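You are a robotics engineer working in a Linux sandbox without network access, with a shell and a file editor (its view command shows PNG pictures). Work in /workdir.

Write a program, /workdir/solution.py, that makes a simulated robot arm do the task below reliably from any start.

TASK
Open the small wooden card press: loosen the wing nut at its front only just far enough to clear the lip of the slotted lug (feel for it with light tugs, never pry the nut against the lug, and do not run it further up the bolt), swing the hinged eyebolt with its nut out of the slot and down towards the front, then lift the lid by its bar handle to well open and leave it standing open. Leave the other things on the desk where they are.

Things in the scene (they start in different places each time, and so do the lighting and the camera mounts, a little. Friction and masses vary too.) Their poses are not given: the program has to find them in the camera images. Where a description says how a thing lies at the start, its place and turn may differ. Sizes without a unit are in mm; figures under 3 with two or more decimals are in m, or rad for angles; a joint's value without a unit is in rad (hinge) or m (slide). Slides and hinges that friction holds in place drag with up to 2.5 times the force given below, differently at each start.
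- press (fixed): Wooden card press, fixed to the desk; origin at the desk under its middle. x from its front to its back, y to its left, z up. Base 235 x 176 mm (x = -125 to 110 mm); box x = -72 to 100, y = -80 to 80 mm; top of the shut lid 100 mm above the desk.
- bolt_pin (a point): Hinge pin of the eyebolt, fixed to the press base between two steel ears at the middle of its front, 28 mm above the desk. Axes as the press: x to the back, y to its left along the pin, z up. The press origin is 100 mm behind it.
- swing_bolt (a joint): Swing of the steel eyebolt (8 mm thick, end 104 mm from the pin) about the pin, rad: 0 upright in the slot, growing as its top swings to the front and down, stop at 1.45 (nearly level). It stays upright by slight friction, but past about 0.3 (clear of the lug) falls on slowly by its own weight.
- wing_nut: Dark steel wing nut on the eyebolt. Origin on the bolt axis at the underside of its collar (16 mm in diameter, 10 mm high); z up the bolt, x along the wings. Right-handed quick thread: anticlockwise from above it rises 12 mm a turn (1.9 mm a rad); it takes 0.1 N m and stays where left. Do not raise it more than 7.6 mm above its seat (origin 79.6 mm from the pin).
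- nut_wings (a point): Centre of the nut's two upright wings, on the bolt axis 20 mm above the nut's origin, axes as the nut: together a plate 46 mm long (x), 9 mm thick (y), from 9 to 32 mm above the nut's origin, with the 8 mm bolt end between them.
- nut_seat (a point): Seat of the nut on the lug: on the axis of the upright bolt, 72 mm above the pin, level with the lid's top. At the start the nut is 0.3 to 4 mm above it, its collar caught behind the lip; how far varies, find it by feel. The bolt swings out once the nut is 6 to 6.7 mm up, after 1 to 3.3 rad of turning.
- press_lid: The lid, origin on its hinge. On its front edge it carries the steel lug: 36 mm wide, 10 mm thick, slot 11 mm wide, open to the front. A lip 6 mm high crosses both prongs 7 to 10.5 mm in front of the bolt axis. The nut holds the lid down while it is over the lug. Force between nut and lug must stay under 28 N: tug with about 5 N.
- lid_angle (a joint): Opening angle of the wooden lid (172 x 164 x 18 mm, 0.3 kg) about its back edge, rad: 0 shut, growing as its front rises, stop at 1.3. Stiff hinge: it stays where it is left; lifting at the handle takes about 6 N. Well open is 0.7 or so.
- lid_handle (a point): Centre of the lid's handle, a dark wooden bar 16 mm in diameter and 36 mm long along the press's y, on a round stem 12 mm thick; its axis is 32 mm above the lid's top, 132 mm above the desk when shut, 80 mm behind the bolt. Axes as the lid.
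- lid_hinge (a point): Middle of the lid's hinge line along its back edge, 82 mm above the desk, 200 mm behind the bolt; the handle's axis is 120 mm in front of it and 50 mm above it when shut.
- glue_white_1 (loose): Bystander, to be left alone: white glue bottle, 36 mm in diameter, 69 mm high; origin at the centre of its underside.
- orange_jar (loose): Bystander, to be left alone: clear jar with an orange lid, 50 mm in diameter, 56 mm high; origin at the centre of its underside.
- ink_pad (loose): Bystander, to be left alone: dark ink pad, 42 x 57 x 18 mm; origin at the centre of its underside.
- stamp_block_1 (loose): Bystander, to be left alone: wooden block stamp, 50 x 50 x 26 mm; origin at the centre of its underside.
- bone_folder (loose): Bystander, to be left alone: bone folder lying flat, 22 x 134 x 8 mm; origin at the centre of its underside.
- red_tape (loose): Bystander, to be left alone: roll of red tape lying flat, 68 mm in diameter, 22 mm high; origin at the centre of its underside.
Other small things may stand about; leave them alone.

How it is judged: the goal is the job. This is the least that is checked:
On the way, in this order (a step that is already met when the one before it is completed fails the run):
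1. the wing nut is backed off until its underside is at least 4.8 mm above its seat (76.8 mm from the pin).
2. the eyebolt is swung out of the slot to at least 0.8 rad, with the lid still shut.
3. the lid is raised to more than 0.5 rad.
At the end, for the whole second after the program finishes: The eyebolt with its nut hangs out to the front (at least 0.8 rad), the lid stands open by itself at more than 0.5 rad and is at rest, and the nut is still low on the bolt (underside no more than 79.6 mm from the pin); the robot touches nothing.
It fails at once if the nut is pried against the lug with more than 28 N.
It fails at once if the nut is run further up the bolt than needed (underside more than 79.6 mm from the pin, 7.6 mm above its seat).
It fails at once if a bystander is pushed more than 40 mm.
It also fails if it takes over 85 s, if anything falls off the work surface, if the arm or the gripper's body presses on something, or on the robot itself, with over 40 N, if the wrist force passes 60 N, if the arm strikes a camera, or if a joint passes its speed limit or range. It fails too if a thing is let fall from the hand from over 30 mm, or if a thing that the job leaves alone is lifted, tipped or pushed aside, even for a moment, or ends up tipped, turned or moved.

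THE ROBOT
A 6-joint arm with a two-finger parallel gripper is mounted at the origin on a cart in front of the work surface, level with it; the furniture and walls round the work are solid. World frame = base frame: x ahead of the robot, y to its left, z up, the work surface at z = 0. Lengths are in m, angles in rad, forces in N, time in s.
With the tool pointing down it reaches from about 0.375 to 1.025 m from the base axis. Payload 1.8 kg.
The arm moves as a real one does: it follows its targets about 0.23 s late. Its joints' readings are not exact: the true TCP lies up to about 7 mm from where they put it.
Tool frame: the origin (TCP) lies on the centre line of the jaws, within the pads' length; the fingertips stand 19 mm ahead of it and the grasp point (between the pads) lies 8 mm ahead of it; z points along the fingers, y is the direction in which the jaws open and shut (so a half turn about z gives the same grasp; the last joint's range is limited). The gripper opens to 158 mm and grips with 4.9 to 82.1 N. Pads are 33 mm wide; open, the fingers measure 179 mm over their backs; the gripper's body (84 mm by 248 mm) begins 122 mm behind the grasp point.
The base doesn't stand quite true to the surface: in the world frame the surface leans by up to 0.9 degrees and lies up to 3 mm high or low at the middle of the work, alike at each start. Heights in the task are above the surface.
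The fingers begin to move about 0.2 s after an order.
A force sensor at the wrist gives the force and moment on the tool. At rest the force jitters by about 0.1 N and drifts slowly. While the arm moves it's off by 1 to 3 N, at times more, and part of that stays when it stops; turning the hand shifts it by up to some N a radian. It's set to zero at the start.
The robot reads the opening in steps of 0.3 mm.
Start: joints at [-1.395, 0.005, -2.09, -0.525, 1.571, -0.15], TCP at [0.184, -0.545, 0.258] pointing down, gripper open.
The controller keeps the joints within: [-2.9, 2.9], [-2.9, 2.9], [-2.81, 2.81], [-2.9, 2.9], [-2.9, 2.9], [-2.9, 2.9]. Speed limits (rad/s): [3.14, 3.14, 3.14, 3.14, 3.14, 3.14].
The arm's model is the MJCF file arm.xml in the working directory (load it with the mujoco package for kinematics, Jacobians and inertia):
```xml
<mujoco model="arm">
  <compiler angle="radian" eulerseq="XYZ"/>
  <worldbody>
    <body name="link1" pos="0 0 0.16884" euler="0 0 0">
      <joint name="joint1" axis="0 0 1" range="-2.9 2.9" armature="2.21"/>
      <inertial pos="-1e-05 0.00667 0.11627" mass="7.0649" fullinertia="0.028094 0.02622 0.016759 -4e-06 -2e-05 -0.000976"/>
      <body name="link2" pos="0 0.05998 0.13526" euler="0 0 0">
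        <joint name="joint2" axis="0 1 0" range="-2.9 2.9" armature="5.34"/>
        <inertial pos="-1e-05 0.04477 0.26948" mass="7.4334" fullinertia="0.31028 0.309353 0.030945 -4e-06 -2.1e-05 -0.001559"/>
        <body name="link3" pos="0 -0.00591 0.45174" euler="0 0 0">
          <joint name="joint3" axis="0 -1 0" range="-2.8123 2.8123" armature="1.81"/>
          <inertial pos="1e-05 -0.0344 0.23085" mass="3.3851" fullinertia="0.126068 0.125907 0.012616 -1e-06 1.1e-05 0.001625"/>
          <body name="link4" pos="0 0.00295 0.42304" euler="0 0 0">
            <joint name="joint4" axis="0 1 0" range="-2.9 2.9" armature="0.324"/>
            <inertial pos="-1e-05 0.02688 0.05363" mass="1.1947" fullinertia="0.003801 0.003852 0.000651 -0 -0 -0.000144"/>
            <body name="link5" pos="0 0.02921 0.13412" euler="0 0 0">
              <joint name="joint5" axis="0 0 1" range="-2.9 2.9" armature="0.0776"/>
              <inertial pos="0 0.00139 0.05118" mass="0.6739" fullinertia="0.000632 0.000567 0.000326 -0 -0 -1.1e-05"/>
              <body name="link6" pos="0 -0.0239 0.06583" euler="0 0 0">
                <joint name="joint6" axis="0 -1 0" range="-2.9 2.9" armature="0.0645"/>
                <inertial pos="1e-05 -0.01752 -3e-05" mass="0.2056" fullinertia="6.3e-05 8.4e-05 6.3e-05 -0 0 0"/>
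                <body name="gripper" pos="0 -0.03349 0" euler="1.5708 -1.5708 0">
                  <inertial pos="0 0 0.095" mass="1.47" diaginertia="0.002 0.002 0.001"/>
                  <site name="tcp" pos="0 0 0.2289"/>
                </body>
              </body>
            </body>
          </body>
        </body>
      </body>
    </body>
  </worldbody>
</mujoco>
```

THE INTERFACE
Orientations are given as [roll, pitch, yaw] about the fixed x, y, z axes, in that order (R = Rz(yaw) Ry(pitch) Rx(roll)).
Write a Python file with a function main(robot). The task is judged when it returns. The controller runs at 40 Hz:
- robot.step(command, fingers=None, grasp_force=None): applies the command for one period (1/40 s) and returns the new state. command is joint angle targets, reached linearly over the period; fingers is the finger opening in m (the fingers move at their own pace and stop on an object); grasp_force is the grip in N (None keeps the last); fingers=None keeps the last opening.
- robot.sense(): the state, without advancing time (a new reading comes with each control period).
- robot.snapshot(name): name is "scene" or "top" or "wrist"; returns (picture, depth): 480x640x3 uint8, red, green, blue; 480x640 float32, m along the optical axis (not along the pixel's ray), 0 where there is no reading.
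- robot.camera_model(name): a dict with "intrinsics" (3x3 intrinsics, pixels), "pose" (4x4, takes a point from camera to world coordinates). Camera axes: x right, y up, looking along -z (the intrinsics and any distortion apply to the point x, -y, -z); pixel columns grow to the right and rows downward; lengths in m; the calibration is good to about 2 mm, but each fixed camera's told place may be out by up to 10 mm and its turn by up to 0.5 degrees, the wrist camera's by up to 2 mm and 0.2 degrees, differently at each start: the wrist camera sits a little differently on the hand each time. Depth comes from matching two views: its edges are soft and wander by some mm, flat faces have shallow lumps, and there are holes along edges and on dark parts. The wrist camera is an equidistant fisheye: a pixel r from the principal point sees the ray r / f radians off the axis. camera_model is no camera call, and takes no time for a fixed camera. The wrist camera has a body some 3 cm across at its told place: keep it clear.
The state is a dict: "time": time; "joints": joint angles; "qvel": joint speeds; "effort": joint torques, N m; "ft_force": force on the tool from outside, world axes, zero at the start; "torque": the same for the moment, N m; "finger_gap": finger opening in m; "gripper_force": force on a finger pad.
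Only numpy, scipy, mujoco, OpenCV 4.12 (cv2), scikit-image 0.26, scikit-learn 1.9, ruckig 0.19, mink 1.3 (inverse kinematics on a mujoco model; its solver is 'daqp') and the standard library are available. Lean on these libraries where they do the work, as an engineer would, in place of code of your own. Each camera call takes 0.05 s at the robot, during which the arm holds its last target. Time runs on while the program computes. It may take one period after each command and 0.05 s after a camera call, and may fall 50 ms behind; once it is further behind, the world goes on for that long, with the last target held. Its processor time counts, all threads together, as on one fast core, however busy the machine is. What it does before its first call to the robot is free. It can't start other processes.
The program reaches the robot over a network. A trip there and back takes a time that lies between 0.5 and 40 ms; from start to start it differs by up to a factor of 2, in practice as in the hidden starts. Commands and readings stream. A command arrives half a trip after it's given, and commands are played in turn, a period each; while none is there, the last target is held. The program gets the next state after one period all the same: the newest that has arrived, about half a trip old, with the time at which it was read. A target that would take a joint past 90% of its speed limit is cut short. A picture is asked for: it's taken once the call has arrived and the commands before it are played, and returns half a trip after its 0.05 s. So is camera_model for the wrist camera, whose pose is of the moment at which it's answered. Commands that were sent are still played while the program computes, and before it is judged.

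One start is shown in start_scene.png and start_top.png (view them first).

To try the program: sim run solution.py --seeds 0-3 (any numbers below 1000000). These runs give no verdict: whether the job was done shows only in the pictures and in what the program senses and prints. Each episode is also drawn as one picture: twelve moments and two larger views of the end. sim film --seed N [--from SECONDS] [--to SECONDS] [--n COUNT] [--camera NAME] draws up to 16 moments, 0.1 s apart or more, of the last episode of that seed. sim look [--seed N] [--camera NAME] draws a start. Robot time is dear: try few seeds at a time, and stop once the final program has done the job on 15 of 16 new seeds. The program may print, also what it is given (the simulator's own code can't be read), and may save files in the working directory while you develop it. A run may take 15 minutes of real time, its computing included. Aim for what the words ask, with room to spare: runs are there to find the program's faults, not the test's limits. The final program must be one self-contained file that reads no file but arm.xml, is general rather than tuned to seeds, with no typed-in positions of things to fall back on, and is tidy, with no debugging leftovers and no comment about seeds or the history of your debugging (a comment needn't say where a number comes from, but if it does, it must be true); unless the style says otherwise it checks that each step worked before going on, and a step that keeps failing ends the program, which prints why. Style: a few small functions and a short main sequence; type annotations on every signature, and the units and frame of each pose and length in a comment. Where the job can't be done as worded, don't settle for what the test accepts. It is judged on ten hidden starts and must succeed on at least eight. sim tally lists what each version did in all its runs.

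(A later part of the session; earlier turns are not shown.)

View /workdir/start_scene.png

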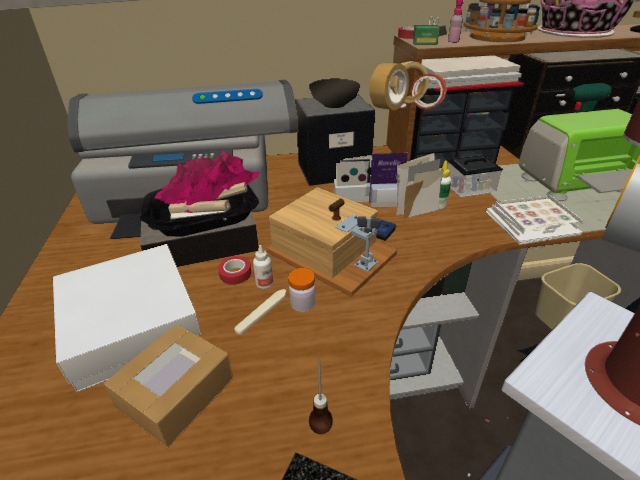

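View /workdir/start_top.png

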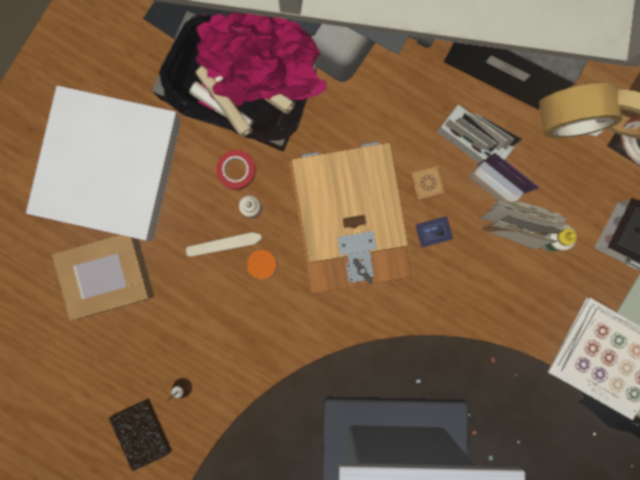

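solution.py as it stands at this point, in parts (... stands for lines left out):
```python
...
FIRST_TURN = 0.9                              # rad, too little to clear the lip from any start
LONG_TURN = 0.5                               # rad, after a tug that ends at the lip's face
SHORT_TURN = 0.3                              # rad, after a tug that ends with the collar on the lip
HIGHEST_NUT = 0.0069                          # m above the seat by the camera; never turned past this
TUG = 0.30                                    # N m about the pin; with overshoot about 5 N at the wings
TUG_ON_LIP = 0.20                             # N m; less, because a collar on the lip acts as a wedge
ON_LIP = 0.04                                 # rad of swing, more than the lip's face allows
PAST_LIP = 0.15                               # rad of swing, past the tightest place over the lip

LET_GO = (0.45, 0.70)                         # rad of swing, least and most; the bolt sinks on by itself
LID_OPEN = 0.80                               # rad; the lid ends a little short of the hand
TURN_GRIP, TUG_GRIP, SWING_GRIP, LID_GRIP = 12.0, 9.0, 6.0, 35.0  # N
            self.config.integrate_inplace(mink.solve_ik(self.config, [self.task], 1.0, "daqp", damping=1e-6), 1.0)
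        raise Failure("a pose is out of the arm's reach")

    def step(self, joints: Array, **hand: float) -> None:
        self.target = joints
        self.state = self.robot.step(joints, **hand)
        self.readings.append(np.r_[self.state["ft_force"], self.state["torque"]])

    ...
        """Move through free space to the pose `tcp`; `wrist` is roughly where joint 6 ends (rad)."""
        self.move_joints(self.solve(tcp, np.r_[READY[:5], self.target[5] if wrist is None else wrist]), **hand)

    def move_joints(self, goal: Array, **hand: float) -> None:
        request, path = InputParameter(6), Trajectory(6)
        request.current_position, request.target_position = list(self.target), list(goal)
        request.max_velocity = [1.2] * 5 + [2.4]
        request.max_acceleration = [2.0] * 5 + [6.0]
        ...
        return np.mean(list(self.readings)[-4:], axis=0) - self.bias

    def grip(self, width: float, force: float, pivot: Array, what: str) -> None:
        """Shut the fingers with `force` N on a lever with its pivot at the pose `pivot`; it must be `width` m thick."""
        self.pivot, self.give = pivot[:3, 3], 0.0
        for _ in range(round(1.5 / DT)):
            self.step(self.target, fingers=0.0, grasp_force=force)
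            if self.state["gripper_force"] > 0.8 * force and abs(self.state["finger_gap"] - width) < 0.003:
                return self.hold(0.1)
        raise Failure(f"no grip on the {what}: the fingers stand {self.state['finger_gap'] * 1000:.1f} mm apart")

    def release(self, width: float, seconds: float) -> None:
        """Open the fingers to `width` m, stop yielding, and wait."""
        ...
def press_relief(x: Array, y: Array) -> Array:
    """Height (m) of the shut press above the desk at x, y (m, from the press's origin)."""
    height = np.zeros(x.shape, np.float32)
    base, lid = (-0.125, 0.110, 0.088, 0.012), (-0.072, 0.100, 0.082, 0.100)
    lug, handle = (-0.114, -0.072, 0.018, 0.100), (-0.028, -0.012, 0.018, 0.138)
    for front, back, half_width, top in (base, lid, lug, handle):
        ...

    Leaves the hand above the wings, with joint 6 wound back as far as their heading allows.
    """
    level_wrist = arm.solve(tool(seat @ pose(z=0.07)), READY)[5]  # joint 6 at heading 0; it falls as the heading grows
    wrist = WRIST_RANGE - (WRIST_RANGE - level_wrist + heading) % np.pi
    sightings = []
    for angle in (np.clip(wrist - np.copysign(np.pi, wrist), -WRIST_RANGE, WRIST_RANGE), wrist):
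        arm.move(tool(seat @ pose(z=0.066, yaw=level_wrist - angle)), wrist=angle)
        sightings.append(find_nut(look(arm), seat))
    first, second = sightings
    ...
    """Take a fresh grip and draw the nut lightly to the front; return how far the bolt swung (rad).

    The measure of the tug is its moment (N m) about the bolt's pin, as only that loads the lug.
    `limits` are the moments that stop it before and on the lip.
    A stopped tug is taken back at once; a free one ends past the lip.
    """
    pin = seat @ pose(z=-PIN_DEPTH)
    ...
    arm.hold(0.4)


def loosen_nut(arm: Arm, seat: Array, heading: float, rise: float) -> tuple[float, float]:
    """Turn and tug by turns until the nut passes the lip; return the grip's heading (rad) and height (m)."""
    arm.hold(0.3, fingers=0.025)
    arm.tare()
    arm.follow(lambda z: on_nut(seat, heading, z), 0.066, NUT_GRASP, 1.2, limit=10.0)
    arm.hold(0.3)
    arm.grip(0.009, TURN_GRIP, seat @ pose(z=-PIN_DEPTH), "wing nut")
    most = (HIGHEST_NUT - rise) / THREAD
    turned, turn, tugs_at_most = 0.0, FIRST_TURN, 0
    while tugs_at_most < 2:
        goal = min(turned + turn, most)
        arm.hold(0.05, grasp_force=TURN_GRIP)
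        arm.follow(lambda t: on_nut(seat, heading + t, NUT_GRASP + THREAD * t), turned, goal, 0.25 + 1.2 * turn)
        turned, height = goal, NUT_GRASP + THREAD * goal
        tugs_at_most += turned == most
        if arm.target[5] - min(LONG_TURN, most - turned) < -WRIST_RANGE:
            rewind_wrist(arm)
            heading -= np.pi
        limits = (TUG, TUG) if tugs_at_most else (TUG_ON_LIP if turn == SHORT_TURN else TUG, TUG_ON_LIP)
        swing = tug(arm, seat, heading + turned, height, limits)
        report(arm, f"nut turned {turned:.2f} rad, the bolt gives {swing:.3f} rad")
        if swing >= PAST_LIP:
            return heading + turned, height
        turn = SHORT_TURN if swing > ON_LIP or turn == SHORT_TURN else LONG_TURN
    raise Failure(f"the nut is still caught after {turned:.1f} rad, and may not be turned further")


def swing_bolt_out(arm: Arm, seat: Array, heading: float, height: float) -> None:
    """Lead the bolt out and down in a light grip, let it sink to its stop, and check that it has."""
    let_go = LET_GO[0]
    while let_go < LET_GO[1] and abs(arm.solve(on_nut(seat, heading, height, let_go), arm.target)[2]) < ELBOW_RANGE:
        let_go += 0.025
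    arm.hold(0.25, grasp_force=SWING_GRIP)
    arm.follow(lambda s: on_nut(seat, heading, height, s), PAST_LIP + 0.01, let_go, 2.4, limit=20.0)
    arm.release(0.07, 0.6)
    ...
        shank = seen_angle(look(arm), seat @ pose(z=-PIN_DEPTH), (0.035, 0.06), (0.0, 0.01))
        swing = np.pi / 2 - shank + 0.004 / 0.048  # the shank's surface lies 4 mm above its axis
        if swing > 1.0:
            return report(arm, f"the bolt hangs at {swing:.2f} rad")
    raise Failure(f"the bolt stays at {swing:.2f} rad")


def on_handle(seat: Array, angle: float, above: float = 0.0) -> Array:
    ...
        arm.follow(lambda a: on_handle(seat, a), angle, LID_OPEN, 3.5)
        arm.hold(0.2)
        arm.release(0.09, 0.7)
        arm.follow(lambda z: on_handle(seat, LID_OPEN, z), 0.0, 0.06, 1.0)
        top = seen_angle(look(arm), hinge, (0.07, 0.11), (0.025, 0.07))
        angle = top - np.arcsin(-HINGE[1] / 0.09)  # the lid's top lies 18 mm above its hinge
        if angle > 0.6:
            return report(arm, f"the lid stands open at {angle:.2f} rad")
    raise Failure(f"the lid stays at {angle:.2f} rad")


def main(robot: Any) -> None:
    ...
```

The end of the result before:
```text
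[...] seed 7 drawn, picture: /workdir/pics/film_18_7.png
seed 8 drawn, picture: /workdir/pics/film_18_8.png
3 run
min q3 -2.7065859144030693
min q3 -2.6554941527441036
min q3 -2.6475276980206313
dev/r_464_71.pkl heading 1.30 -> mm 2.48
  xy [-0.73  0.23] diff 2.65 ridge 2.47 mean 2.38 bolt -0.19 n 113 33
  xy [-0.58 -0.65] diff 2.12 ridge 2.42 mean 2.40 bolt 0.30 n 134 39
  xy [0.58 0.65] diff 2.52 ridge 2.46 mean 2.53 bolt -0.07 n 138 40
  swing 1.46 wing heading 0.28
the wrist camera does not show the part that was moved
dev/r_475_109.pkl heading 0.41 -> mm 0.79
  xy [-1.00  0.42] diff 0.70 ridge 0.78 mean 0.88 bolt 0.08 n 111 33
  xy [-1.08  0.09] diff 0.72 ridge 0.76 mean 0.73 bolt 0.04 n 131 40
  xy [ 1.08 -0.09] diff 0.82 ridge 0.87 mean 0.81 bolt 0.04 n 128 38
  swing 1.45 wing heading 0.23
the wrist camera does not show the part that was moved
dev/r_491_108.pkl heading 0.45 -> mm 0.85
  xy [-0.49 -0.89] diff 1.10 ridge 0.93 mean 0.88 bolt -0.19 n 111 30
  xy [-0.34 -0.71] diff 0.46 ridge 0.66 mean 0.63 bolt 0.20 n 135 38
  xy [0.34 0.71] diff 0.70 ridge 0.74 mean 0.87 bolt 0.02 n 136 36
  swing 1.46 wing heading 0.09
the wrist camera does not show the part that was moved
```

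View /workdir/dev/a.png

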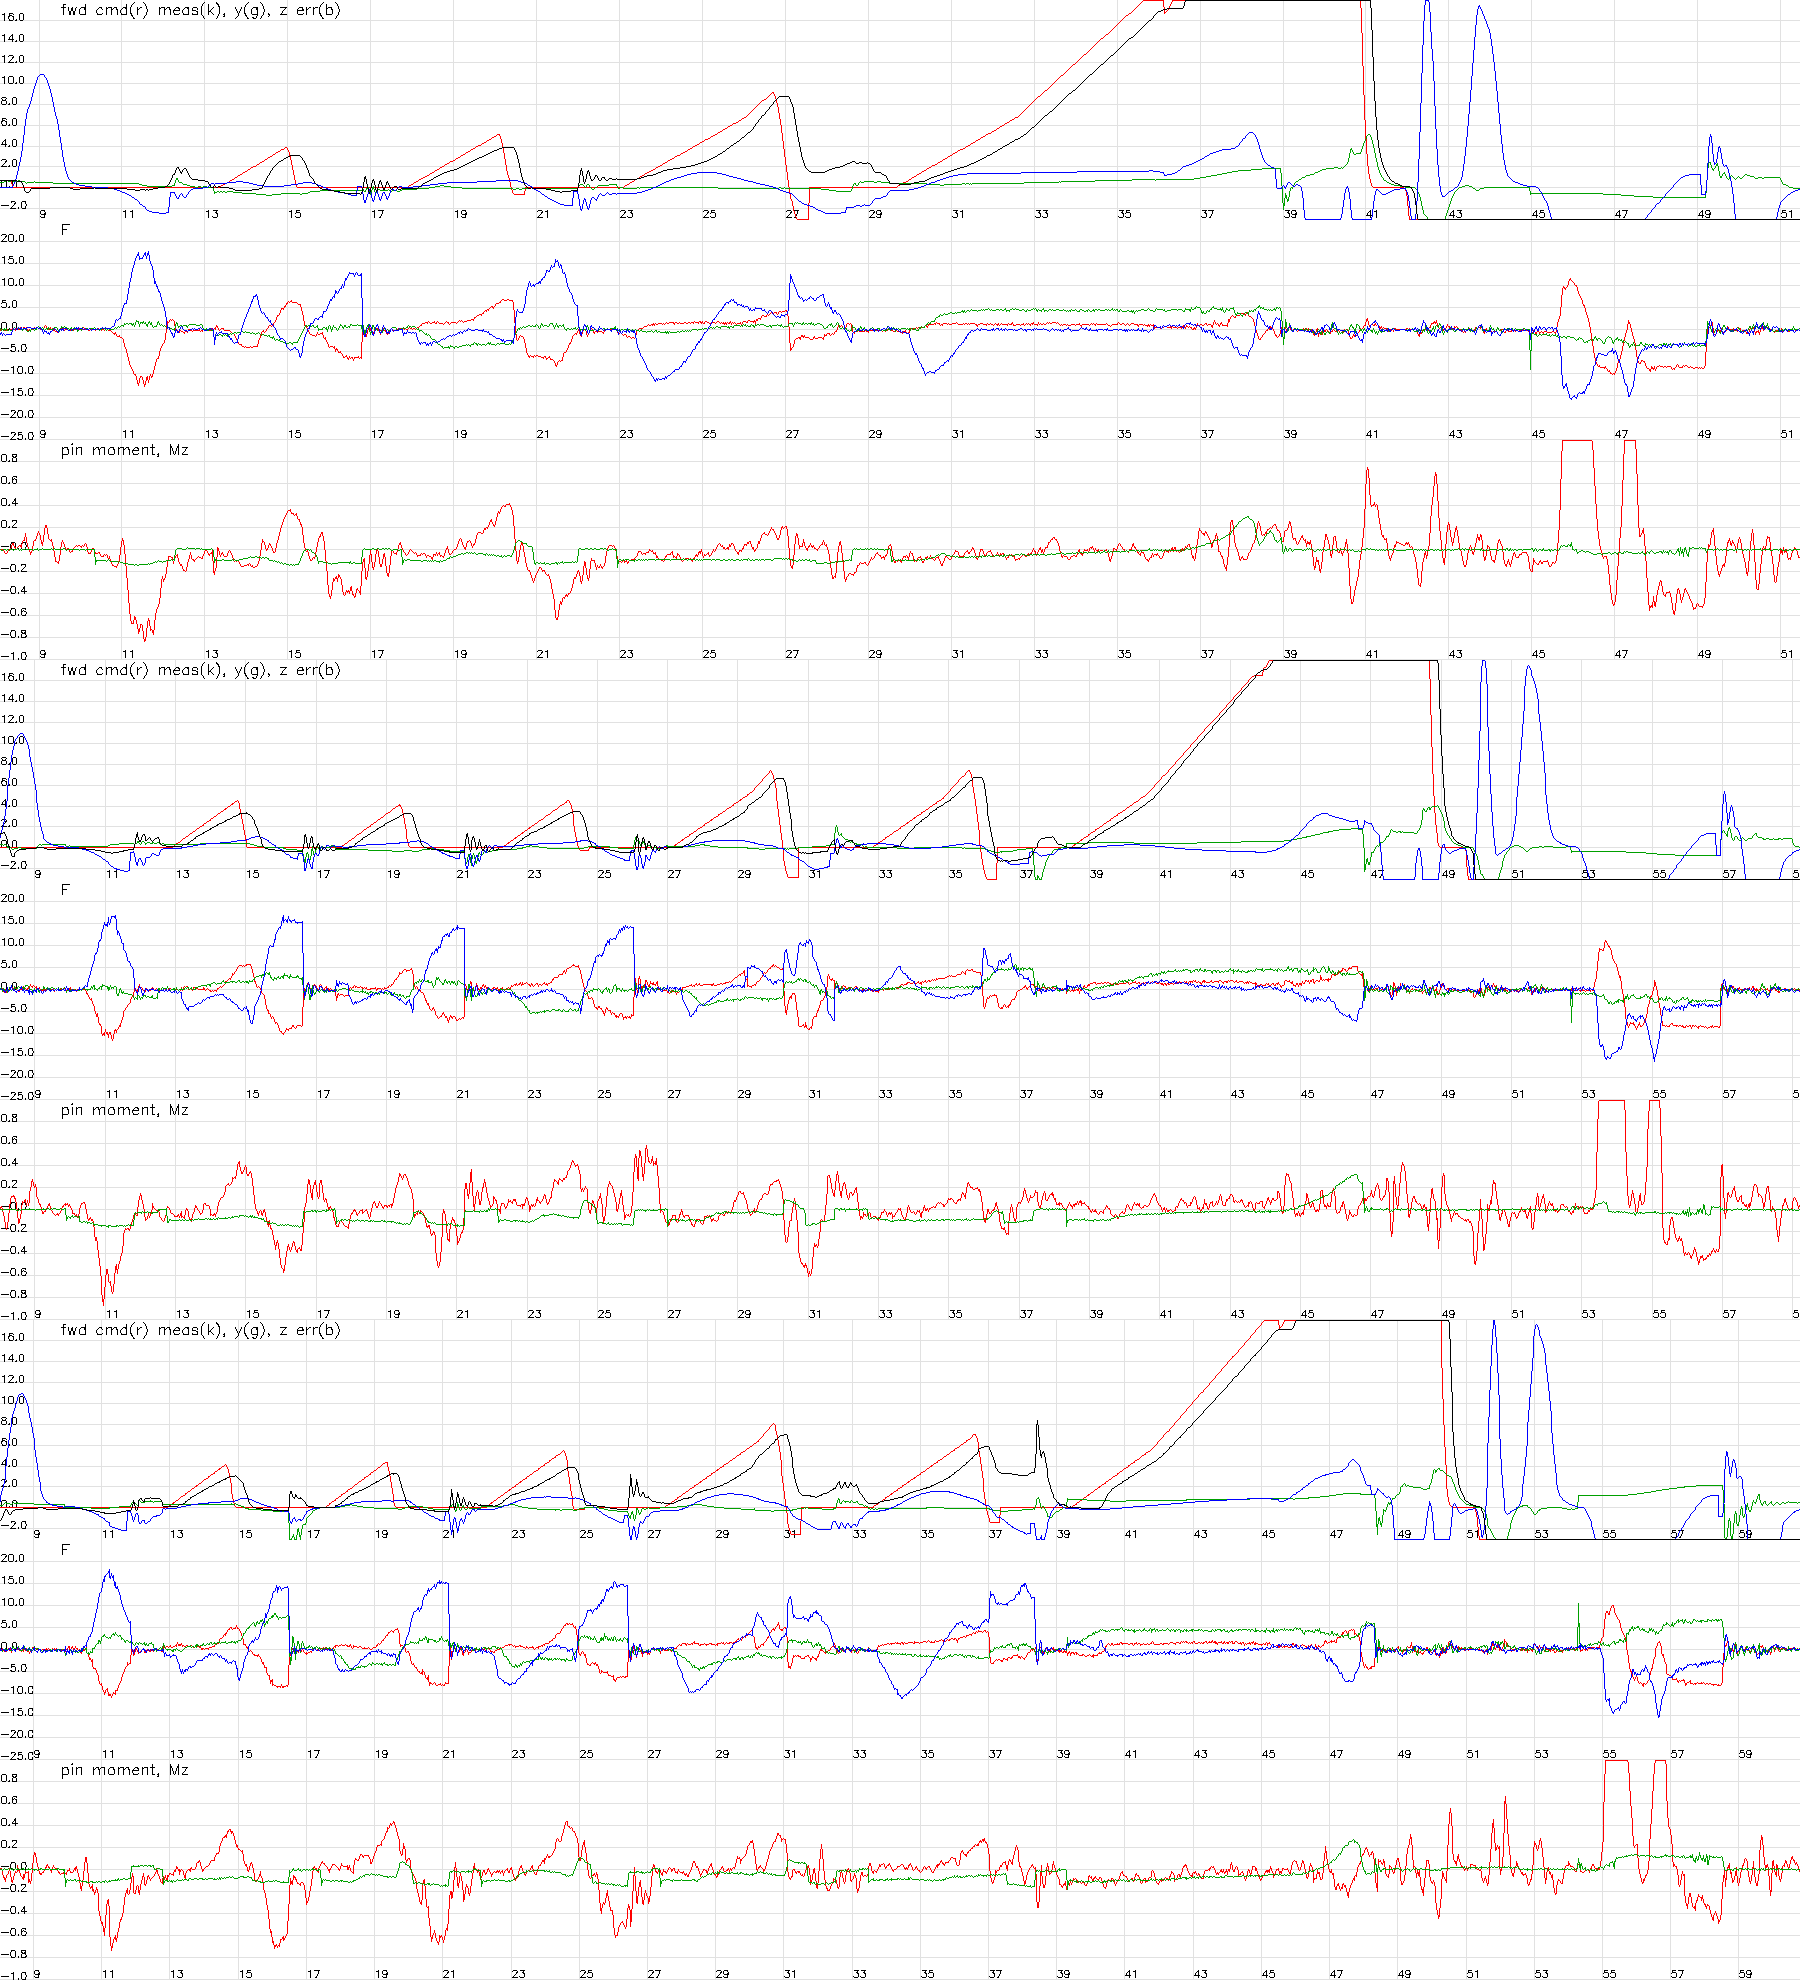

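```bash
cd /workdir; cat > dev/ed.py <<'E'
s=open('solution.py').read()
def rep(a,b):
    global s
    assert s.count(a)==1,a
    s=s.replace(a,b)
def between(a,b,new):
    global s
    i=s.index(a);j=s.index(b,i);s=s[:i]+new+s[j:]
rep('(0.45, 0.70)','(0.45, 0.65)')
rep('LID_OPEN, z), 0.0, 0.06, 1.0','LID_OPEN, z), 0.0, 0.04, 0.8')
rep('''HIGHEST_NUT =''','''HIGHEST_NUT =''')
between('def loosen_nut','def swing_bolt_out','''def loosen_nut(arm: Arm, seat: Array, heading: float, rise: float) -> tuple[float, float]:
    """Turn and tug by turns until the nut passes the lip; return the grip's heading (rad) and height (m).

    The tugs decide when to stop. `rise` (m), the nut's height by the camera, only bounds the turning.
    """
    arm.hold(0.3, fingers=0.025)
    arm.tare()
    arm.follow(lambda z: on_nut(seat, heading, z), HOVER, NUT_GRASP, 1.2, limit=10.0)
    arm.hold(0.3)
    arm.grip(0.009, TURN_GRIP, seat @ pose(z=-PIN_DEPTH), "wing nut")
    bound = (HIGHEST_NUT - rise) / THREAD
    turned, turn, limits, tugs_at_bound = 0.0, FIRST_TURN, (TUG, TUG_ON_LIP), 0
    while tugs_at_bound < 2:
        goal = min(turned + turn, bound)
        arm.hold(0.05, grasp_force=TURN_GRIP)
        arm.follow(lambda t: on_nut(seat, heading + t, NUT_GRASP + THREAD * t), turned, goal, 0.25 + 1.2 * turn)
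        turned, height = goal, NUT_GRASP + THREAD * goal
        if turned == bound:
            limits, tugs_at_bound = (TUG, TUG), tugs_at_bound + 1
        if arm.target[5] - min(LONG_TURN, bound - turned) < -WRIST_RANGE:
            rewind_wrist(arm)
            heading -= np.pi
        swing = tug(arm, seat, heading + turned, height, limits)
        report(arm, f"nut turned {turned:.2f} rad, the bolt gives {swing:.3f} rad")
        if swing >= PAST_LIP:
            return heading + turned, height
        if swing > ON_LIP:
            turn, limits = SHORT_TURN, (TUG_ON_LIP, TUG_ON_LIP)
        turn = min(turn, LONG_TURN)
    raise Failure(f"the nut is still caught after {turned:.1f} rad, and may not be turned further")


''')
rep('''THREAD =''','''HOVER = 0.066                                 # grasp point above the seat: fingertips clear the handle
THREAD =''')
rep('pose(z=0.066, yaw','pose(z=HOVER, yaw')
rep('''    level_wrist = arm.solve(tool(seat @ pose(z=0.07)), READY)[5]  # joint 6 at heading 0; it falls as the heading grows''',
'''    level_wrist = arm.solve(tool(seat @ pose(z=HOVER)), READY)[5]  # joint 6 at heading 0; it falls with the heading''')
rep('''    def step(self, joints: Array, **hand: float) -> None:
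''','''    def step(self, joints: Array, **hand: float) -> None:
        """One period towards `joints` (rad); `hand` may give fingers (m) and grasp_force (N)."""
''')
rep('''    def move_joints(self, goal: Array, **hand: float) -> None:
''','''    def move_joints(self, goal: Array, **hand: float) -> None:
        """Jerk-limited move to the joint angles `goal` (rad)."""
''')
rep('''"""Shut the fingers with `force` N on a lever with its pivot at the pose `pivot`; it must be `width` m thick."""''','''"""Grip a lever hinged at the pose `pivot` with `force` N, and check that it is `width` m thick."""''')
rep('''                return self.hold(0.1)
''','''                self.hold(0.1)
                return
''')
rep('''            return report(arm, f"the bolt hangs at {swing:.2f} rad")
''','''            report(arm, f"the bolt hangs at {swing:.2f} rad")
            return
''')
rep('''            return report(arm, f"the lid stands open at {angle:.2f} rad")
''','''            report(arm, f"the lid stands open at {angle:.2f} rad")
            return
''')
rep('''    `limits` are the moments that stop it before and on the lip.
    A stopped tug is taken back at once; a free one ends past the lip.''','''    `limits` are the moments that stop it before and on the lip. A stopped tug is taken back
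    at once; a free one ends past the lip. `heading` and `height` are as in on_nut.''')
rep('''    """Lead the bolt out and down in a light grip, let it sink to its stop, and check that it has."""''','''    """Lead the bolt out and down as far as the elbow allows, let it sink on, and check that it has.

    `heading` (rad) and `height` (m) are those of the grip, as in on_nut.
    """''')
rep('''    base, lid = (''','''    # Blocks: front x, back x, half width, top.
    base, lid = (''')
open('solution.py','w').write(s)
E
python3 dev/ed.py; cat solution.py; awk 'length>120' solution.py; sim run solution.py --seeds 100-103
```

```text
"""Open the card press: back off the wing nut by feel, swing the eyebolt out, lift the lid.

Units are m, rad, N and s. A pose is a 4x4 matrix, in the world frame unless said otherwise.
The press's place is held as `seat`: the pose of the nut's seat (on the upright bolt's axis,
level with the lid's top), x to the back of the press, y to its left, z up.
"""
from __future__ import annotations

from collections import deque
from typing import Any, Callable, NamedTuple

import cv2
import mink
import mujoco
import numpy as np
from ruckig import InputParameter, Ruckig, Trajectory
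from scipy.spatial.transform import Rotation

Array = np.ndarray

# Robot
DT = 1 / 40                                   # s, control period
DOWN = np.diag([1.0, -1.0, -1.0, 1.0])        # turns a z-up frame into a tool frame pointing down
READY = np.array([0.0, 0.0, -2.2, -0.6, np.pi / 2, 0.0])  # rad, selects the elbow-up solution
GRASP_POINT = 0.008                           # m ahead of the TCP
SENSOR = -0.2289                              # m along the tool's z: moments are about the flange
WRIST_RANGE = 2.8                             # rad, the part of joint 6's range that is used
ELBOW_RANGE = 2.75                            # rad, the part of joint 3's range that is used
FORCE_LIMIT = 42.0                            # N, stops any guarded move
YIELD = 0.00015                               # m/s per N, how the hand gives way along a held lever

# Press, in m in the seat frame
PIN_DEPTH = 0.072                             # bolt pin below the seat
BOLT_END = 0.032                              # bolt end above the seat, as are the wings' tops of a seated nut
HANDLE = (0.080, 0.032)                       # x, z of the handle's axis, lid shut
HINGE = (0.200, -0.018)                       # x, z of the lid's hinge
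NUT_GRASP = 0.029                             # grasp point above the seat: fingertips clear the collar
HOVER = 0.066                                 # grasp point above the seat: fingertips clear the handle
THREAD = 0.012 / (2 * np.pi)                  # m of rise per rad of turn

# Feeling for the lip. The nut is free from 6.7 mm up and must stay below 7.6 mm.
FIRST_TURN = 0.9                              # rad, too little to clear the lip from any start
LONG_TURN = 0.5                               # rad, after a tug that ends at the lip's face
SHORT_TURN = 0.3                              # rad, after a tug that ends with the collar on the lip
HIGHEST_NUT = 0.0069                          # m above the seat by the camera; never turned past this
TUG = 0.30                                    # N m about the pin; with overshoot about 5 N at the wings
TUG_ON_LIP = 0.20                             # N m; less, because a collar on the lip acts as a wedge
ON_LIP = 0.04                                 # rad of swing, more than the lip's face allows
PAST_LIP = 0.15                               # rad of swing, past the tightest place over the lip

LET_GO = (0.45, 0.65)                         # rad of swing, least and most; the bolt sinks on by itself
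LID_OPEN = 0.80                               # rad; the lid ends a little short of the hand
TURN_GRIP, TUG_GRIP, SWING_GRIP, LID_GRIP = 12.0, 9.0, 6.0, 35.0  # N


class Failure(Exception):
    """A step did not work; the message says why."""


class View(NamedTuple):
    points: Array   # n x 3, m, world frame
    grey: Array     # n, brightness of each point
    eye: Array      # m, world frame, place of the camera


def pose(x: float = 0.0, y: float = 0.0, z: float = 0.0, pitch: float = 0.0, yaw: float = 0.0) -> Array:
    """A shift (m) and a turn Rz(yaw) Ry(pitch) (rad), both in the parent frame."""
    matrix = np.eye(4)
    matrix[:3, :3] = Rotation.from_euler("yz", [pitch, yaw]).as_matrix()
    matrix[:3, 3] = x, y, z
    return matrix


def tool(grasp: Array) -> Array:
    """TCP pose that puts the grasp point at `grasp`, fingers along its -z, jaws along its y."""
    return grasp @ pose(z=GRASP_POINT) @ DOWN


def to_local(frame: Array, points: Array) -> Array:
    """World points (m) expressed in `frame`."""
    return (points - frame[:3, 3]) @ frame[:3, :3]


class Arm:
    """Kinematics, motion and wrist force sensing."""

    def __init__(self, robot: Any) -> None:
        self.robot = robot
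        self.config = mink.Configuration(mujoco.MjModel.from_xml_path("arm.xml"))
        self.task = mink.FrameTask("tcp", "site", position_cost=1.0, orientation_cost=0.3)
        self.state = robot.sense()
        self.target = np.array(self.state["joints"])    # rad, last command
        self.readings = deque([np.zeros(6)], maxlen=8)  # N and N m, world axes
        self.bias = np.zeros(6)
        self.pivot: Array | None = None                 # m, world frame, pivot of the lever that is held
        self.give = 0.0                                 # m the hand has yielded away from that pivot
        self.aim = self.tcp()                           # pose last tracked, before yielding

    def tcp(self) -> Array:
        """TCP pose by the joints' readings."""
        self.config.update(self.state["joints"])
        return self.config.get_transform_frame_to_world("tcp", "site").as_matrix()

    def solve(self, tcp: Array, near: Array) -> Array:
        """Joint angles (rad) close to `near` that reach the pose `tcp`."""
        self.config.update(near)
        self.task.set_target(mink.SE3.from_matrix(tcp))
        for _ in range(50):
            if np.abs(self.task.compute_error(self.config)).max() < 1e-5:
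                return self.config.q.copy()
            self.config.integrate_inplace(mink.solve_ik(self.config, [self.task], 1.0, "daqp", damping=1e-6), 1.0)
        raise Failure("a pose is out of the arm's reach")

    def step(self, joints: Array, **hand: float) -> None:
        """One period towards `joints` (rad); `hand` may give fingers (m) and grasp_force (N)."""
        self.target = joints
        self.state = self.robot.step(joints, **hand)
        self.readings.append(np.r_[self.state["ft_force"], self.state["torque"]])

    def hold(self, seconds: float, **hand: float) -> None:
        for _ in range(round(seconds / DT)):
            self.step(self.target, **hand)

    def move(self, tcp: Array, wrist: float | None = None, **hand: float) -> None:
        """Move through free space to the pose `tcp`; `wrist` is roughly where joint 6 ends (rad)."""
        self.move_joints(self.solve(tcp, np.r_[READY[:5], self.target[5] if wrist is None else wrist]), **hand)

    def move_joints(self, goal: Array, **hand: float) -> None:
        """Jerk-limited move to the joint angles `goal` (rad)."""
        request, path = InputParameter(6), Trajectory(6)
        request.current_position, request.target_position = list(self.target), list(goal)
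        request.max_velocity = [1.2] * 5 + [2.4]
        request.max_acceleration = [2.0] * 5 + [6.0]
        request.max_jerk = [10.0] * 5 + [40.0]
        Ruckig(6).calculate(request, path)
        for t in np.arange(DT, path.duration + DT, DT):
            self.step(np.array(path.at_time(min(t, path.duration))[0]), **hand)

    def track(self, tcp: Array, limit: float = FORCE_LIMIT) -> None:
        """One step to the pose `tcp`, yielding along a held lever; stop at a force of `limit` N."""
        self.aim, tcp, force = tcp, tcp.copy(), self.wrench()[:3]
        if np.linalg.norm(force) > limit:
            raise Failure(f"the hand met more than {limit:.0f} N on its way")
        if self.pivot is not None:
            outward = (tcp[:3, 3] - self.pivot) / np.linalg.norm(tcp[:3, 3] - self.pivot)
            self.give = np.clip(self.give + YIELD * (force @ outward) * DT, -0.004, 0.004)
            tcp[:3, 3] += self.give * outward
        self.step(self.solve(tcp, self.target))

    def follow(self, path: Callable[[float], Array], start: float, end: float, seconds: float,
               limit: float = FORCE_LIMIT) -> None:
        """Ease through the TCP poses path(start) to path(end), then let the arm catch up."""
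        for s in np.r_[np.linspace(0, np.pi, round(seconds / DT) + 1)[1:], [np.pi] * 8]:
            self.track(path(start + (end - start) * (1 - np.cos(s)) / 2), limit)

    def tare(self) -> None:
        """Zero the wrist sensor on its last readings; the hand must have been free and still."""
        self.bias = np.mean(self.readings, axis=0)

    def wrench(self) -> Array:
        """Smoothed force (N) and moment (N m, about the flange) on the tool, world axes."""
        return np.mean(list(self.readings)[-4:], axis=0) - self.bias

    def grip(self, width: float, force: float, pivot: Array, what: str) -> None:
        """Grip a lever hinged at the pose `pivot` with `force` N, and check that it is `width` m thick."""
        self.pivot, self.give = pivot[:3, 3], 0.0
        for _ in range(round(1.5 / DT)):
            self.step(self.target, fingers=0.0, grasp_force=force)
            if self.state["gripper_force"] > 0.8 * force and abs(self.state["finger_gap"] - width) < 0.003:
                self.hold(0.1)
                return
        raise Failure(f"no grip on the {what}: the fingers stand {self.state['finger_gap'] * 1000:.1f} mm apart")

    def release(self, width: float, seconds: float) -> None:
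        """Open the fingers to `width` m, stop yielding, and wait."""
        if self.pivot is not None:
            self.hold(0.1, fingers=width)
            self.pivot, self.target = None, self.solve(self.aim, self.target)
        self.hold(seconds, fingers=width)


def report(arm: Arm, news: str) -> None:
    print(f"{arm.state['time']:5.1f} s: {news}")


def attempt(step: Callable[..., Any], arm: Arm, *arguments: Any) -> Any:
    """Run a step that touches nothing; give up at its third failure."""
    for _ in range(2):
        try:
            return step(arm, *arguments)
        except Failure as reason:
            report(arm, f"{reason}; trying again")
    return step(arm, *arguments)


# Seeing

def look(arm: Arm, camera: str = "wrist") -> View:
    """Let the arm settle and take a point cloud."""
    arm.hold(0.5 if camera == "wrist" else 0.0)
    picture, depth = arm.robot.snapshot(camera)
    model = arm.robot.camera_model(camera)
    intrinsics, place = model["intrinsics"], model["pose"]
    row, col = np.nonzero(depth)
    ray = (np.c_[col, row] - intrinsics[:2, 2]) / np.diag(intrinsics)[:2]
    if camera == "wrist":
        off_axis = np.linalg.norm(ray, axis=1, keepdims=True) + 1e-9
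        ray *= np.tan(off_axis) / off_axis
    points = np.c_[ray[:, 0], -ray[:, 1], -np.ones(len(ray))] * depth[row, col, None]
    return View(points @ place[:3, :3].T + place[:3, 3], picture[row, col].mean(axis=1), place[:3, 3])


def press_relief(x: Array, y: Array) -> Array:
    """Height (m) of the shut press above the desk at x, y (m, from the press's origin)."""
    height = np.zeros(x.shape, np.float32)
    # Blocks: front x, back x, half width, top.
    base, lid = (-0.125, 0.110, 0.088, 0.012), (-0.072, 0.100, 0.082, 0.100)
    lug, handle = (-0.114, -0.072, 0.018, 0.100), (-0.028, -0.012, 0.018, 0.138)
    for front, back, half_width, top in (base, lid, lug, handle):
        height[(x > front) & (x < back) & (abs(y) < half_width)] = top
    return height


def find_press(arm: Arm) -> Array:
    """Rough seat pose, from matching the press's relief to the top camera's height map."""
    points = look(arm, "top").points
    cell, count, half, corner = 0.004, 250, 38, np.array([0.1, -0.5])  # the map covers 1 m x 1 m ahead
    index = np.round((points[:, :2] - corner) / cell).astype(int)
    inside = ((index >= 0) & (index < count)).all(axis=1)
    flat = index[inside] @ [count, 1]
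    heights = np.bincount(flat, points[inside, 2].clip(0, 0.15), count**2) / np.bincount(flat, None, count**2).clip(1)
    heights = heights.reshape(count, count).astype(np.float32)
    u, v = np.mgrid[-half:half + 1, -half:half + 1] * cell
    matches = []
    for yaw in np.radians(np.arange(-90, 91, 3)):
        x, y = u * np.cos(yaw) + v * np.sin(yaw), v * np.cos(yaw) - u * np.sin(yaw)
        mask = ((x > -0.135) & (x < 0.115) & (abs(y) < 0.1)).astype(np.float32)
        cost = cv2.matchTemplate(heights, press_relief(x, y), cv2.TM_SQDIFF, mask=mask) / mask.sum()
        best = np.array(np.unravel_index(cost.argmin(), cost.shape))
        matches.append((np.sqrt(cost.min()), *(corner + (best + half) * cell), yaw))
    misfit, x, y, yaw = min(matches)
    if misfit > 0.03:
        raise Failure("the top camera does not show the press")
    return pose(x, y, yaw=yaw) @ pose(x=-0.1, z=0.1)


def find_bar(points: Array, x: float, length: float) -> tuple[Array, float]:
    """Centre (m) and heading (rad) of the wings or the handle: a bar `length` m long near (x, 0).

    Points and results are in the seat frame.
    """
    high, centre = points[(points[:, 2] > 0.024) & (points[:, 2] < 0.045), :2], np.array([x, 0.0])
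    for radius in (0.04, 0.04, 0.033):
        near = high[np.linalg.norm(high - centre, axis=1) < radius]
        centre = np.median(near, axis=0) if len(near) else centre
    cell, corner = 0.0007, centre - 0.07
    grid = np.zeros((200, 200), np.uint8)
    grid[tuple(np.round((near - corner) / cell).astype(int).T)] = 1
    grid = cv2.morphologyEx(grid, cv2.MORPH_CLOSE, np.ones((3, 3)))
    grid = cv2.morphologyEx(grid, cv2.MORPH_OPEN, cv2.getStructuringElement(cv2.MORPH_ELLIPSE, (5, 5)))
    outline = np.argwhere(grid) * cell + corner
    if len(outline) > 200:
        axis = np.linalg.eigh(np.cov(outline.T))[1][:, 1]
        if abs(np.ptp(outline @ axis) - length) < 0.008:
            return outline.mean(axis=0), np.arctan2(axis[1], axis[0])
    raise Failure("the wrist camera does not show the wing nut and the handle whole")


def find_nut(view: View, seat: Array) -> Array:
    """The nut in the seat frame: x, y of its bolt (m), its rise above the seat (m), its heading (rad)."""
    points, eye = to_local(seat, view.points), to_local(seat, view.eye)
    centre, heading = find_bar(points, 0.0, 0.046)
    high = abs(points[:, 2] - 0.034) < 0.008
    points, grey = points[high], view.grey[high]
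    radius = np.linalg.norm(points[:, :2] - centre, axis=1)
    dark, bright = np.median(grey[radius < 0.022]), np.percentile(grey[radius < 0.006], 90)
    if bright > 1.25 * dark:  # the bright bolt end between the dark wings is sharper than the depth's edges
        rays = points[(radius < 0.007) & (grey > (dark + bright) / 2)] - eye
        centre = (eye + rays * (BOLT_END - eye[2]) / rays[:, 2:]).mean(axis=0)[:2]
    along, across, height = abs(to_local(pose(*centre, yaw=heading), points)).T
    ridge, bolt_end = (across < 0.002) & (abs(along - 0.011) < 0.004), np.hypot(along, across) < 0.0025
    if min(ridge.sum(), bolt_end.sum()) < 5:
        raise Failure("the wrist camera gives no depth on the nut")
    return np.r_[centre, np.median(height[ridge]) - np.median(height[bolt_end]), heading]


def survey(arm: Arm, rough: Array) -> tuple[Array, float]:
    """Seat pose and the wings' heading in it (rad), from the lid's plane, the nut and the handle."""
    arm.move(tool(rough @ pose(z=0.15)), wrist=0.0, fingers=0.12)
    arm.move(tool(rough @ pose(z=0.095)))
    view = look(arm)
    points = to_local(rough, view.points)
    lid = points[(abs(points - [0.14, 0, 0]) < [0.035, 0.06, 0.02]).all(axis=1)]
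    if len(lid) < 1000:
        raise Failure("the wrist camera does not show the lid")
    slope_x, slope_y, height = np.linalg.lstsq(np.c_[lid[:, :2], np.ones(len(lid))], lid[:, 2], rcond=None)[0]
    level = rough @ pose(z=height)
    level[:3, :3] = level[:3, :3] @ Rotation.from_rotvec([slope_y, -slope_x, 0]).as_matrix()
    points = to_local(level, view.points)
    (nut, heading), (handle, _) = find_bar(points, 0.0, 0.046), find_bar(points, HANDLE[0], 0.036)
    yaw = np.arctan2(*(handle - nut)[::-1])
    return level @ pose(*nut, yaw=yaw), heading - yaw


def centre_on_nut(arm: Arm, seat: Array, heading: float) -> tuple[Array, float, float]:
    """Seat pose, wings' heading (rad) and nut's rise (m), seen from two sides to cancel the camera's offset.

    Leaves the hand above the wings, with joint 6 wound back as far as their heading allows.
    """
    level_wrist = arm.solve(tool(seat @ pose(z=HOVER)), READY)[5]  # joint 6 at heading 0; it falls with the heading
    wrist = WRIST_RANGE - (WRIST_RANGE - level_wrist + heading) % np.pi
    sightings = []
    for angle in (np.clip(wrist - np.copysign(np.pi, wrist), -WRIST_RANGE, WRIST_RANGE), wrist):
        arm.move(tool(seat @ pose(z=HOVER, yaw=level_wrist - angle)), wrist=angle)
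        sightings.append(find_nut(look(arm), seat))
    first, second = sightings
    if np.linalg.norm(first[:2] - second[:2]) > 0.01 or abs(np.sin(first[3] - second[3])) > 0.15:
        raise Failure("the two views of the nut disagree")
    x, y, rise, _ = (first + second) / 2
    heading = level_wrist - wrist
    heading += np.mean((np.array([first[3], second[3]]) - heading + np.pi / 2) % np.pi - np.pi / 2)
    report(arm, f"the nut is about {rise * 1000:.1f} mm up, wings at {heading % np.pi:.2f} rad")
    return seat @ pose(x, y), heading, rise


def seen_angle(view: View, hinge: Array, radii: tuple[float, float], sideways: tuple[float, float]) -> float:
    """Median elevation (rad), above the front, of the points seen about the y axis of the pose `hinge`.

    Counts points whose distance from that axis is within `radii` and whose |y| is within `sideways` (m).
    """
    x, y, z = to_local(hinge, view.points).T
    low, high = np.transpose([radii, sideways, (0.05, 1.8)])
    polar = np.c_[np.hypot(x, z), abs(y), np.arctan2(z, -x)]
    chosen = polar[((polar >= low) & (polar <= high)).all(axis=1), 2]
    if len(chosen) < 40:
        raise Failure("the wrist camera does not show the part that was moved")
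    return float(np.median(chosen))


# Handling

def on_nut(seat: Array, heading: float, height: float, swing: float = 0.0) -> Array:
    """TCP pose on wings at `heading` (rad), grasp point `height` m above the seat, bolt at `swing` (rad).

    The elbow cannot fold far enough for the hand to lean with the bolt. So the pads stay flat
    on the wings but let them pivot, and slide up a little to stay off the collar.
    """
    on_bolt = seat @ pose(z=-PIN_DEPTH, pitch=-swing) @ pose(z=PIN_DEPTH + height + 0.012 * swing**2)
    return tool(on_bolt @ pose(pitch=swing * np.cos(heading), yaw=heading))


def tug(arm: Arm, seat: Array, heading: float, height: float, limits: tuple[float, float]) -> float:
    """Take a fresh grip and draw the nut lightly to the front; return how far the bolt swung (rad).

    The measure of the tug is its moment (N m) about the bolt's pin, as only that loads the lug.
    `limits` are the moments that stop it before and on the lip. A stopped tug is taken back
    at once; a free one ends past the lip. `heading` and `height` are as in on_nut.
    """
    pin = seat @ pose(z=-PIN_DEPTH)
    arm.release(0.02, 0.8)
    arm.tare()
    arm.grip(0.009, TUG_GRIP, pin, "wing nut")
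    start, order, swing = to_local(pin, arm.tcp()[:3, 3])[0], 0.0, 0.0
    while swing < PAST_LIP:
        hand, wrench = arm.tcp(), arm.wrench()
        lever = hand[:3, 3] + SENSOR * hand[:3, 2] - pin[:3, 3]
        swing = (start - to_local(pin, hand[:3, 3])[0]) / (PIN_DEPTH + height)
        moment = (wrench[3:] + np.cross(lever, wrench[:3])) @ pin[:3, 1]
        if moment > limits[int(swing > ON_LIP)]:
            back = np.clip(0.03 - swing, -0.03, 0.0)  # rad past upright, to make up for the joints' friction
            arm.follow(lambda s: on_nut(seat, heading, height, s), order, back, 0.15 + 4 * (order - back))
            break
        if order > swing + 0.12:
            raise Failure("the hand does not move in a tug")
        order += (0.022 if swing < ON_LIP else 0.035) * DT
        arm.track(on_nut(seat, heading, height, order))
    return swing


def rewind_wrist(arm: Arm) -> None:
    """Let go of the wings and turn the hand half a turn back."""
    arm.release(0.06, 0.6)
    arm.move_joints(arm.target + [0, 0, 0, 0, 0, np.pi])
    arm.hold(0.4)


def loosen_nut(arm: Arm, seat: Array, heading: float, rise: float) -> tuple[float, float]:
    """Turn and tug by turns until the nut passes the lip; return the grip's heading (rad) and height (m).

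    The tugs decide when to stop. `rise` (m), the nut's height by the camera, only bounds the turning.
    """
    arm.hold(0.3, fingers=0.025)
    arm.tare()
    arm.follow(lambda z: on_nut(seat, heading, z), HOVER, NUT_GRASP, 1.2, limit=10.0)
    arm.hold(0.3)
    arm.grip(0.009, TURN_GRIP, seat @ pose(z=-PIN_DEPTH), "wing nut")
    bound = (HIGHEST_NUT - rise) / THREAD
    turned, turn, limits, tugs_at_bound = 0.0, FIRST_TURN, (TUG, TUG_ON_LIP), 0
    while tugs_at_bound < 2:
        goal = min(turned + turn, bound)
        arm.hold(0.05, grasp_force=TURN_GRIP)
        arm.follow(lambda t: on_nut(seat, heading + t, NUT_GRASP + THREAD * t), turned, goal, 0.25 + 1.2 * turn)
        turned, height = goal, NUT_GRASP + THREAD * goal
        if turned == bound:
            limits, tugs_at_bound = (TUG, TUG), tugs_at_bound + 1
        if arm.target[5] - min(LONG_TURN, bound - turned) < -WRIST_RANGE:
            rewind_wrist(arm)
            heading -= np.pi
        swing = tug(arm, seat, heading + turned, height, limits)
        report(arm, f"nut turned {turned:.2f} rad, the bolt gives {swing:.3f} rad")
        if swing >= PAST_LIP:
            return heading + turned, height
        if swing > ON_LIP:
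            turn, limits = SHORT_TURN, (TUG_ON_LIP, TUG_ON_LIP)
        turn = min(turn, LONG_TURN)
    raise Failure(f"the nut is still caught after {turned:.1f} rad, and may not be turned further")


def swing_bolt_out(arm: Arm, seat: Array, heading: float, height: float) -> None:
    """Lead the bolt out and down as far as the elbow allows, let it sink on, and check that it has.

    `heading` (rad) and `height` (m) are those of the grip, as in on_nut.
    """
    let_go = LET_GO[0]
    while let_go < LET_GO[1] and abs(arm.solve(on_nut(seat, heading, height, let_go), arm.target)[2]) < ELBOW_RANGE:
        let_go += 0.025
    arm.hold(0.25, grasp_force=SWING_GRIP)
    arm.follow(lambda s: on_nut(seat, heading, height, s), PAST_LIP + 0.01, let_go, 2.4, limit=20.0)
    arm.release(0.07, 0.6)
    arm.follow(lambda z: pose(z=z) @ on_nut(seat, heading, height, let_go), 0.0, 0.06, 0.7)
    arm.move(tool(seat @ pose(z=0.10)), wrist=0.0, fingers=0.12)
    for _ in range(4):
        shank = seen_angle(look(arm), seat @ pose(z=-PIN_DEPTH), (0.035, 0.06), (0.0, 0.01))
        swing = np.pi / 2 - shank + 0.004 / 0.048  # the shank's surface lies 4 mm above its axis
        if swing > 1.0:
            report(arm, f"the bolt hangs at {swing:.2f} rad")
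            return
    raise Failure(f"the bolt stays at {swing:.2f} rad")


def on_handle(seat: Array, angle: float, above: float = 0.0) -> Array:
    """TCP pose `above` m over the handle's ends, the lid open by `angle` (rad); the hand stays upright."""
    handle = seat @ pose(x=HINGE[0], z=HINGE[1], pitch=angle) @ pose(x=HANDLE[0] - HINGE[0], z=HANDLE[1] - HINGE[1])
    return tool(handle @ pose(pitch=-angle) @ pose(z=above))


def open_lid(arm: Arm, seat: Array) -> None:
    """Pinch the handle by its ends, so that it pivots in the pads, lift, let go, and check the lid."""
    hinge, angle = seat @ pose(x=HINGE[0], z=HINGE[1]), 0.0
    for _ in range(2):
        arm.move(on_handle(seat, angle, 0.045), fingers=0.06)
        arm.hold(0.4)
        arm.tare()
        arm.follow(lambda z: on_handle(seat, angle, z), 0.045, 0.0, 1.0, limit=12.0)
        arm.hold(0.2)
        arm.grip(0.036, LID_GRIP, hinge, "handle")
        arm.follow(lambda a: on_handle(seat, a), angle, LID_OPEN, 3.5)
        arm.hold(0.2)
        arm.release(0.09, 0.7)
        arm.follow(lambda z: on_handle(seat, LID_OPEN, z), 0.0, 0.04, 0.8)
        top = seen_angle(look(arm), hinge, (0.07, 0.11), (0.025, 0.07))
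        angle = top - np.arcsin(-HINGE[1] / 0.09)  # the lid's top lies 18 mm above its hinge
        if angle > 0.6:
            report(arm, f"the lid stands open at {angle:.2f} rad")
            return
    raise Failure(f"the lid stays at {angle:.2f} rad")


def main(robot: Any) -> None:
    arm = Arm(robot)
    try:
        rough = attempt(find_press, arm)
        seat, heading = attempt(survey, arm, rough)
        seat, heading, rise = attempt(centre_on_nut, arm, seat, heading)
        heading, height = loosen_nut(arm, seat, heading, rise)
        swing_bolt_out(arm, seat, heading, height)
        open_lid(arm, seat)
    except Failure as reason:
        print(f"Stopped: {reason}")
        arm.release(min(arm.state["finger_gap"] + 0.015, 0.158), 0.5)
seed 100: ran (56.3 s, 0.37 s of it while the program computed)
  peaks (forces smoothed over 0.04 s; joint_speed as a share of its limit): {'wrist_N': 23.48, 'joint_speed': 0.76}
  printed:
      7.8 s: the nut is about 1.6 mm up, wings at 0.93 rad
     15.8 s: nut turned 0.90 rad, the bolt gives 0.026 rad
     21.0 s: nut turned 1.40 rad, the bolt gives 0.033 rad
     26.6 s: nut turned 1.90 rad, the bolt gives 0.050 rad
     32.1 s: nut turned 2.20 rad, the bolt gives 0.052 rad
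     39.7 s: nut turned 2.50 rad, the bolt gives 0.150 rad
     45.4 s: the bolt hangs at 1.46 rad
     54.9 s: the lid stands open at 0.63 rad
seed 101: ran (47.71 s, 0.55 s of it while the program computed)
  peaks (forces smoothed over 0.04 s; joint_speed as a share of its limit): {'wrist_N': 19.03, 'joint_speed': 0.76}
  printed:
      8.3 s: the nut is about 3.9 mm up, wings at 2.01 rad
     16.9 s: nut turned 0.90 rad, the bolt gives 0.041 rad
     23.5 s: nut turned 1.20 rad, the bolt gives 0.083 rad
     30.9 s: nut turned 1.50 rad, the bolt gives 0.150 rad
     36.7 s: the bolt hangs at 1.45 rad
     46.3 s: the lid stands open at 0.69 rad
seed 102: ran (51.68 s, 0.33 s of it while the program computed)
  peaks (forces smoothed over 0.04 s; joint_speed as a share of its limit): {'wrist_N': 20.37, 'joint_speed': 0.76}
  printed:
      7.9 s: the nut is about 2.2 mm up, wings at 1.18 rad
     15.3 s: nut turned 0.90 rad, the bolt gives 0.026 rad
     20.6 s: nut turned 1.40 rad, the bolt gives 0.032 rad
     27.1 s: nut turned 1.90 rad, the bolt gives 0.063 rad
     35.0 s: nut turned 2.20 rad, the bolt gives 0.150 rad
     40.8 s: the bolt hangs at 1.45 rad
     50.3 s: the lid stands open at 0.76 rad
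seed 103: ran (60.63 s, 0.46 s of it while the program computed)
  peaks (forces smoothed over 0.04 s; joint_speed as a share of its limit): {'wrist_N': 22.75, 'joint_speed': 0.76}
  printed:
      7.6 s: the nut is about 0.2 mm up, wings at 0.19 rad
     15.5 s: nut turned 0.90 rad, the bolt gives 0.023 rad
     20.2 s: nut turned 1.40 rad, the bolt gives 0.029 rad
     25.2 s: nut turned 1.90 rad, the bolt gives 0.030 rad
     30.7 s: nut turned 2.40 rad, the bolt gives 0.037 rad
     36.0 s: nut turned 2.90 rad, the bolt gives 0.049 rad
     43.8 s: nut turned 3.20 rad, the bolt gives 0.151 rad
     49.7 s: the bolt hangs at 1.46 rad
     59.2 s: the lid stands open at 0.72 rad
seed 100 drawn, picture: /workdir/pics/film_22_100.png
seed 101 drawn, picture: /workdir/pics/film_22_101.png
seed 102 drawn, picture: /workdir/pics/film_22_102.png
seed 103 drawn, picture: /workdir/pics/film_22_103.png
4 run
```

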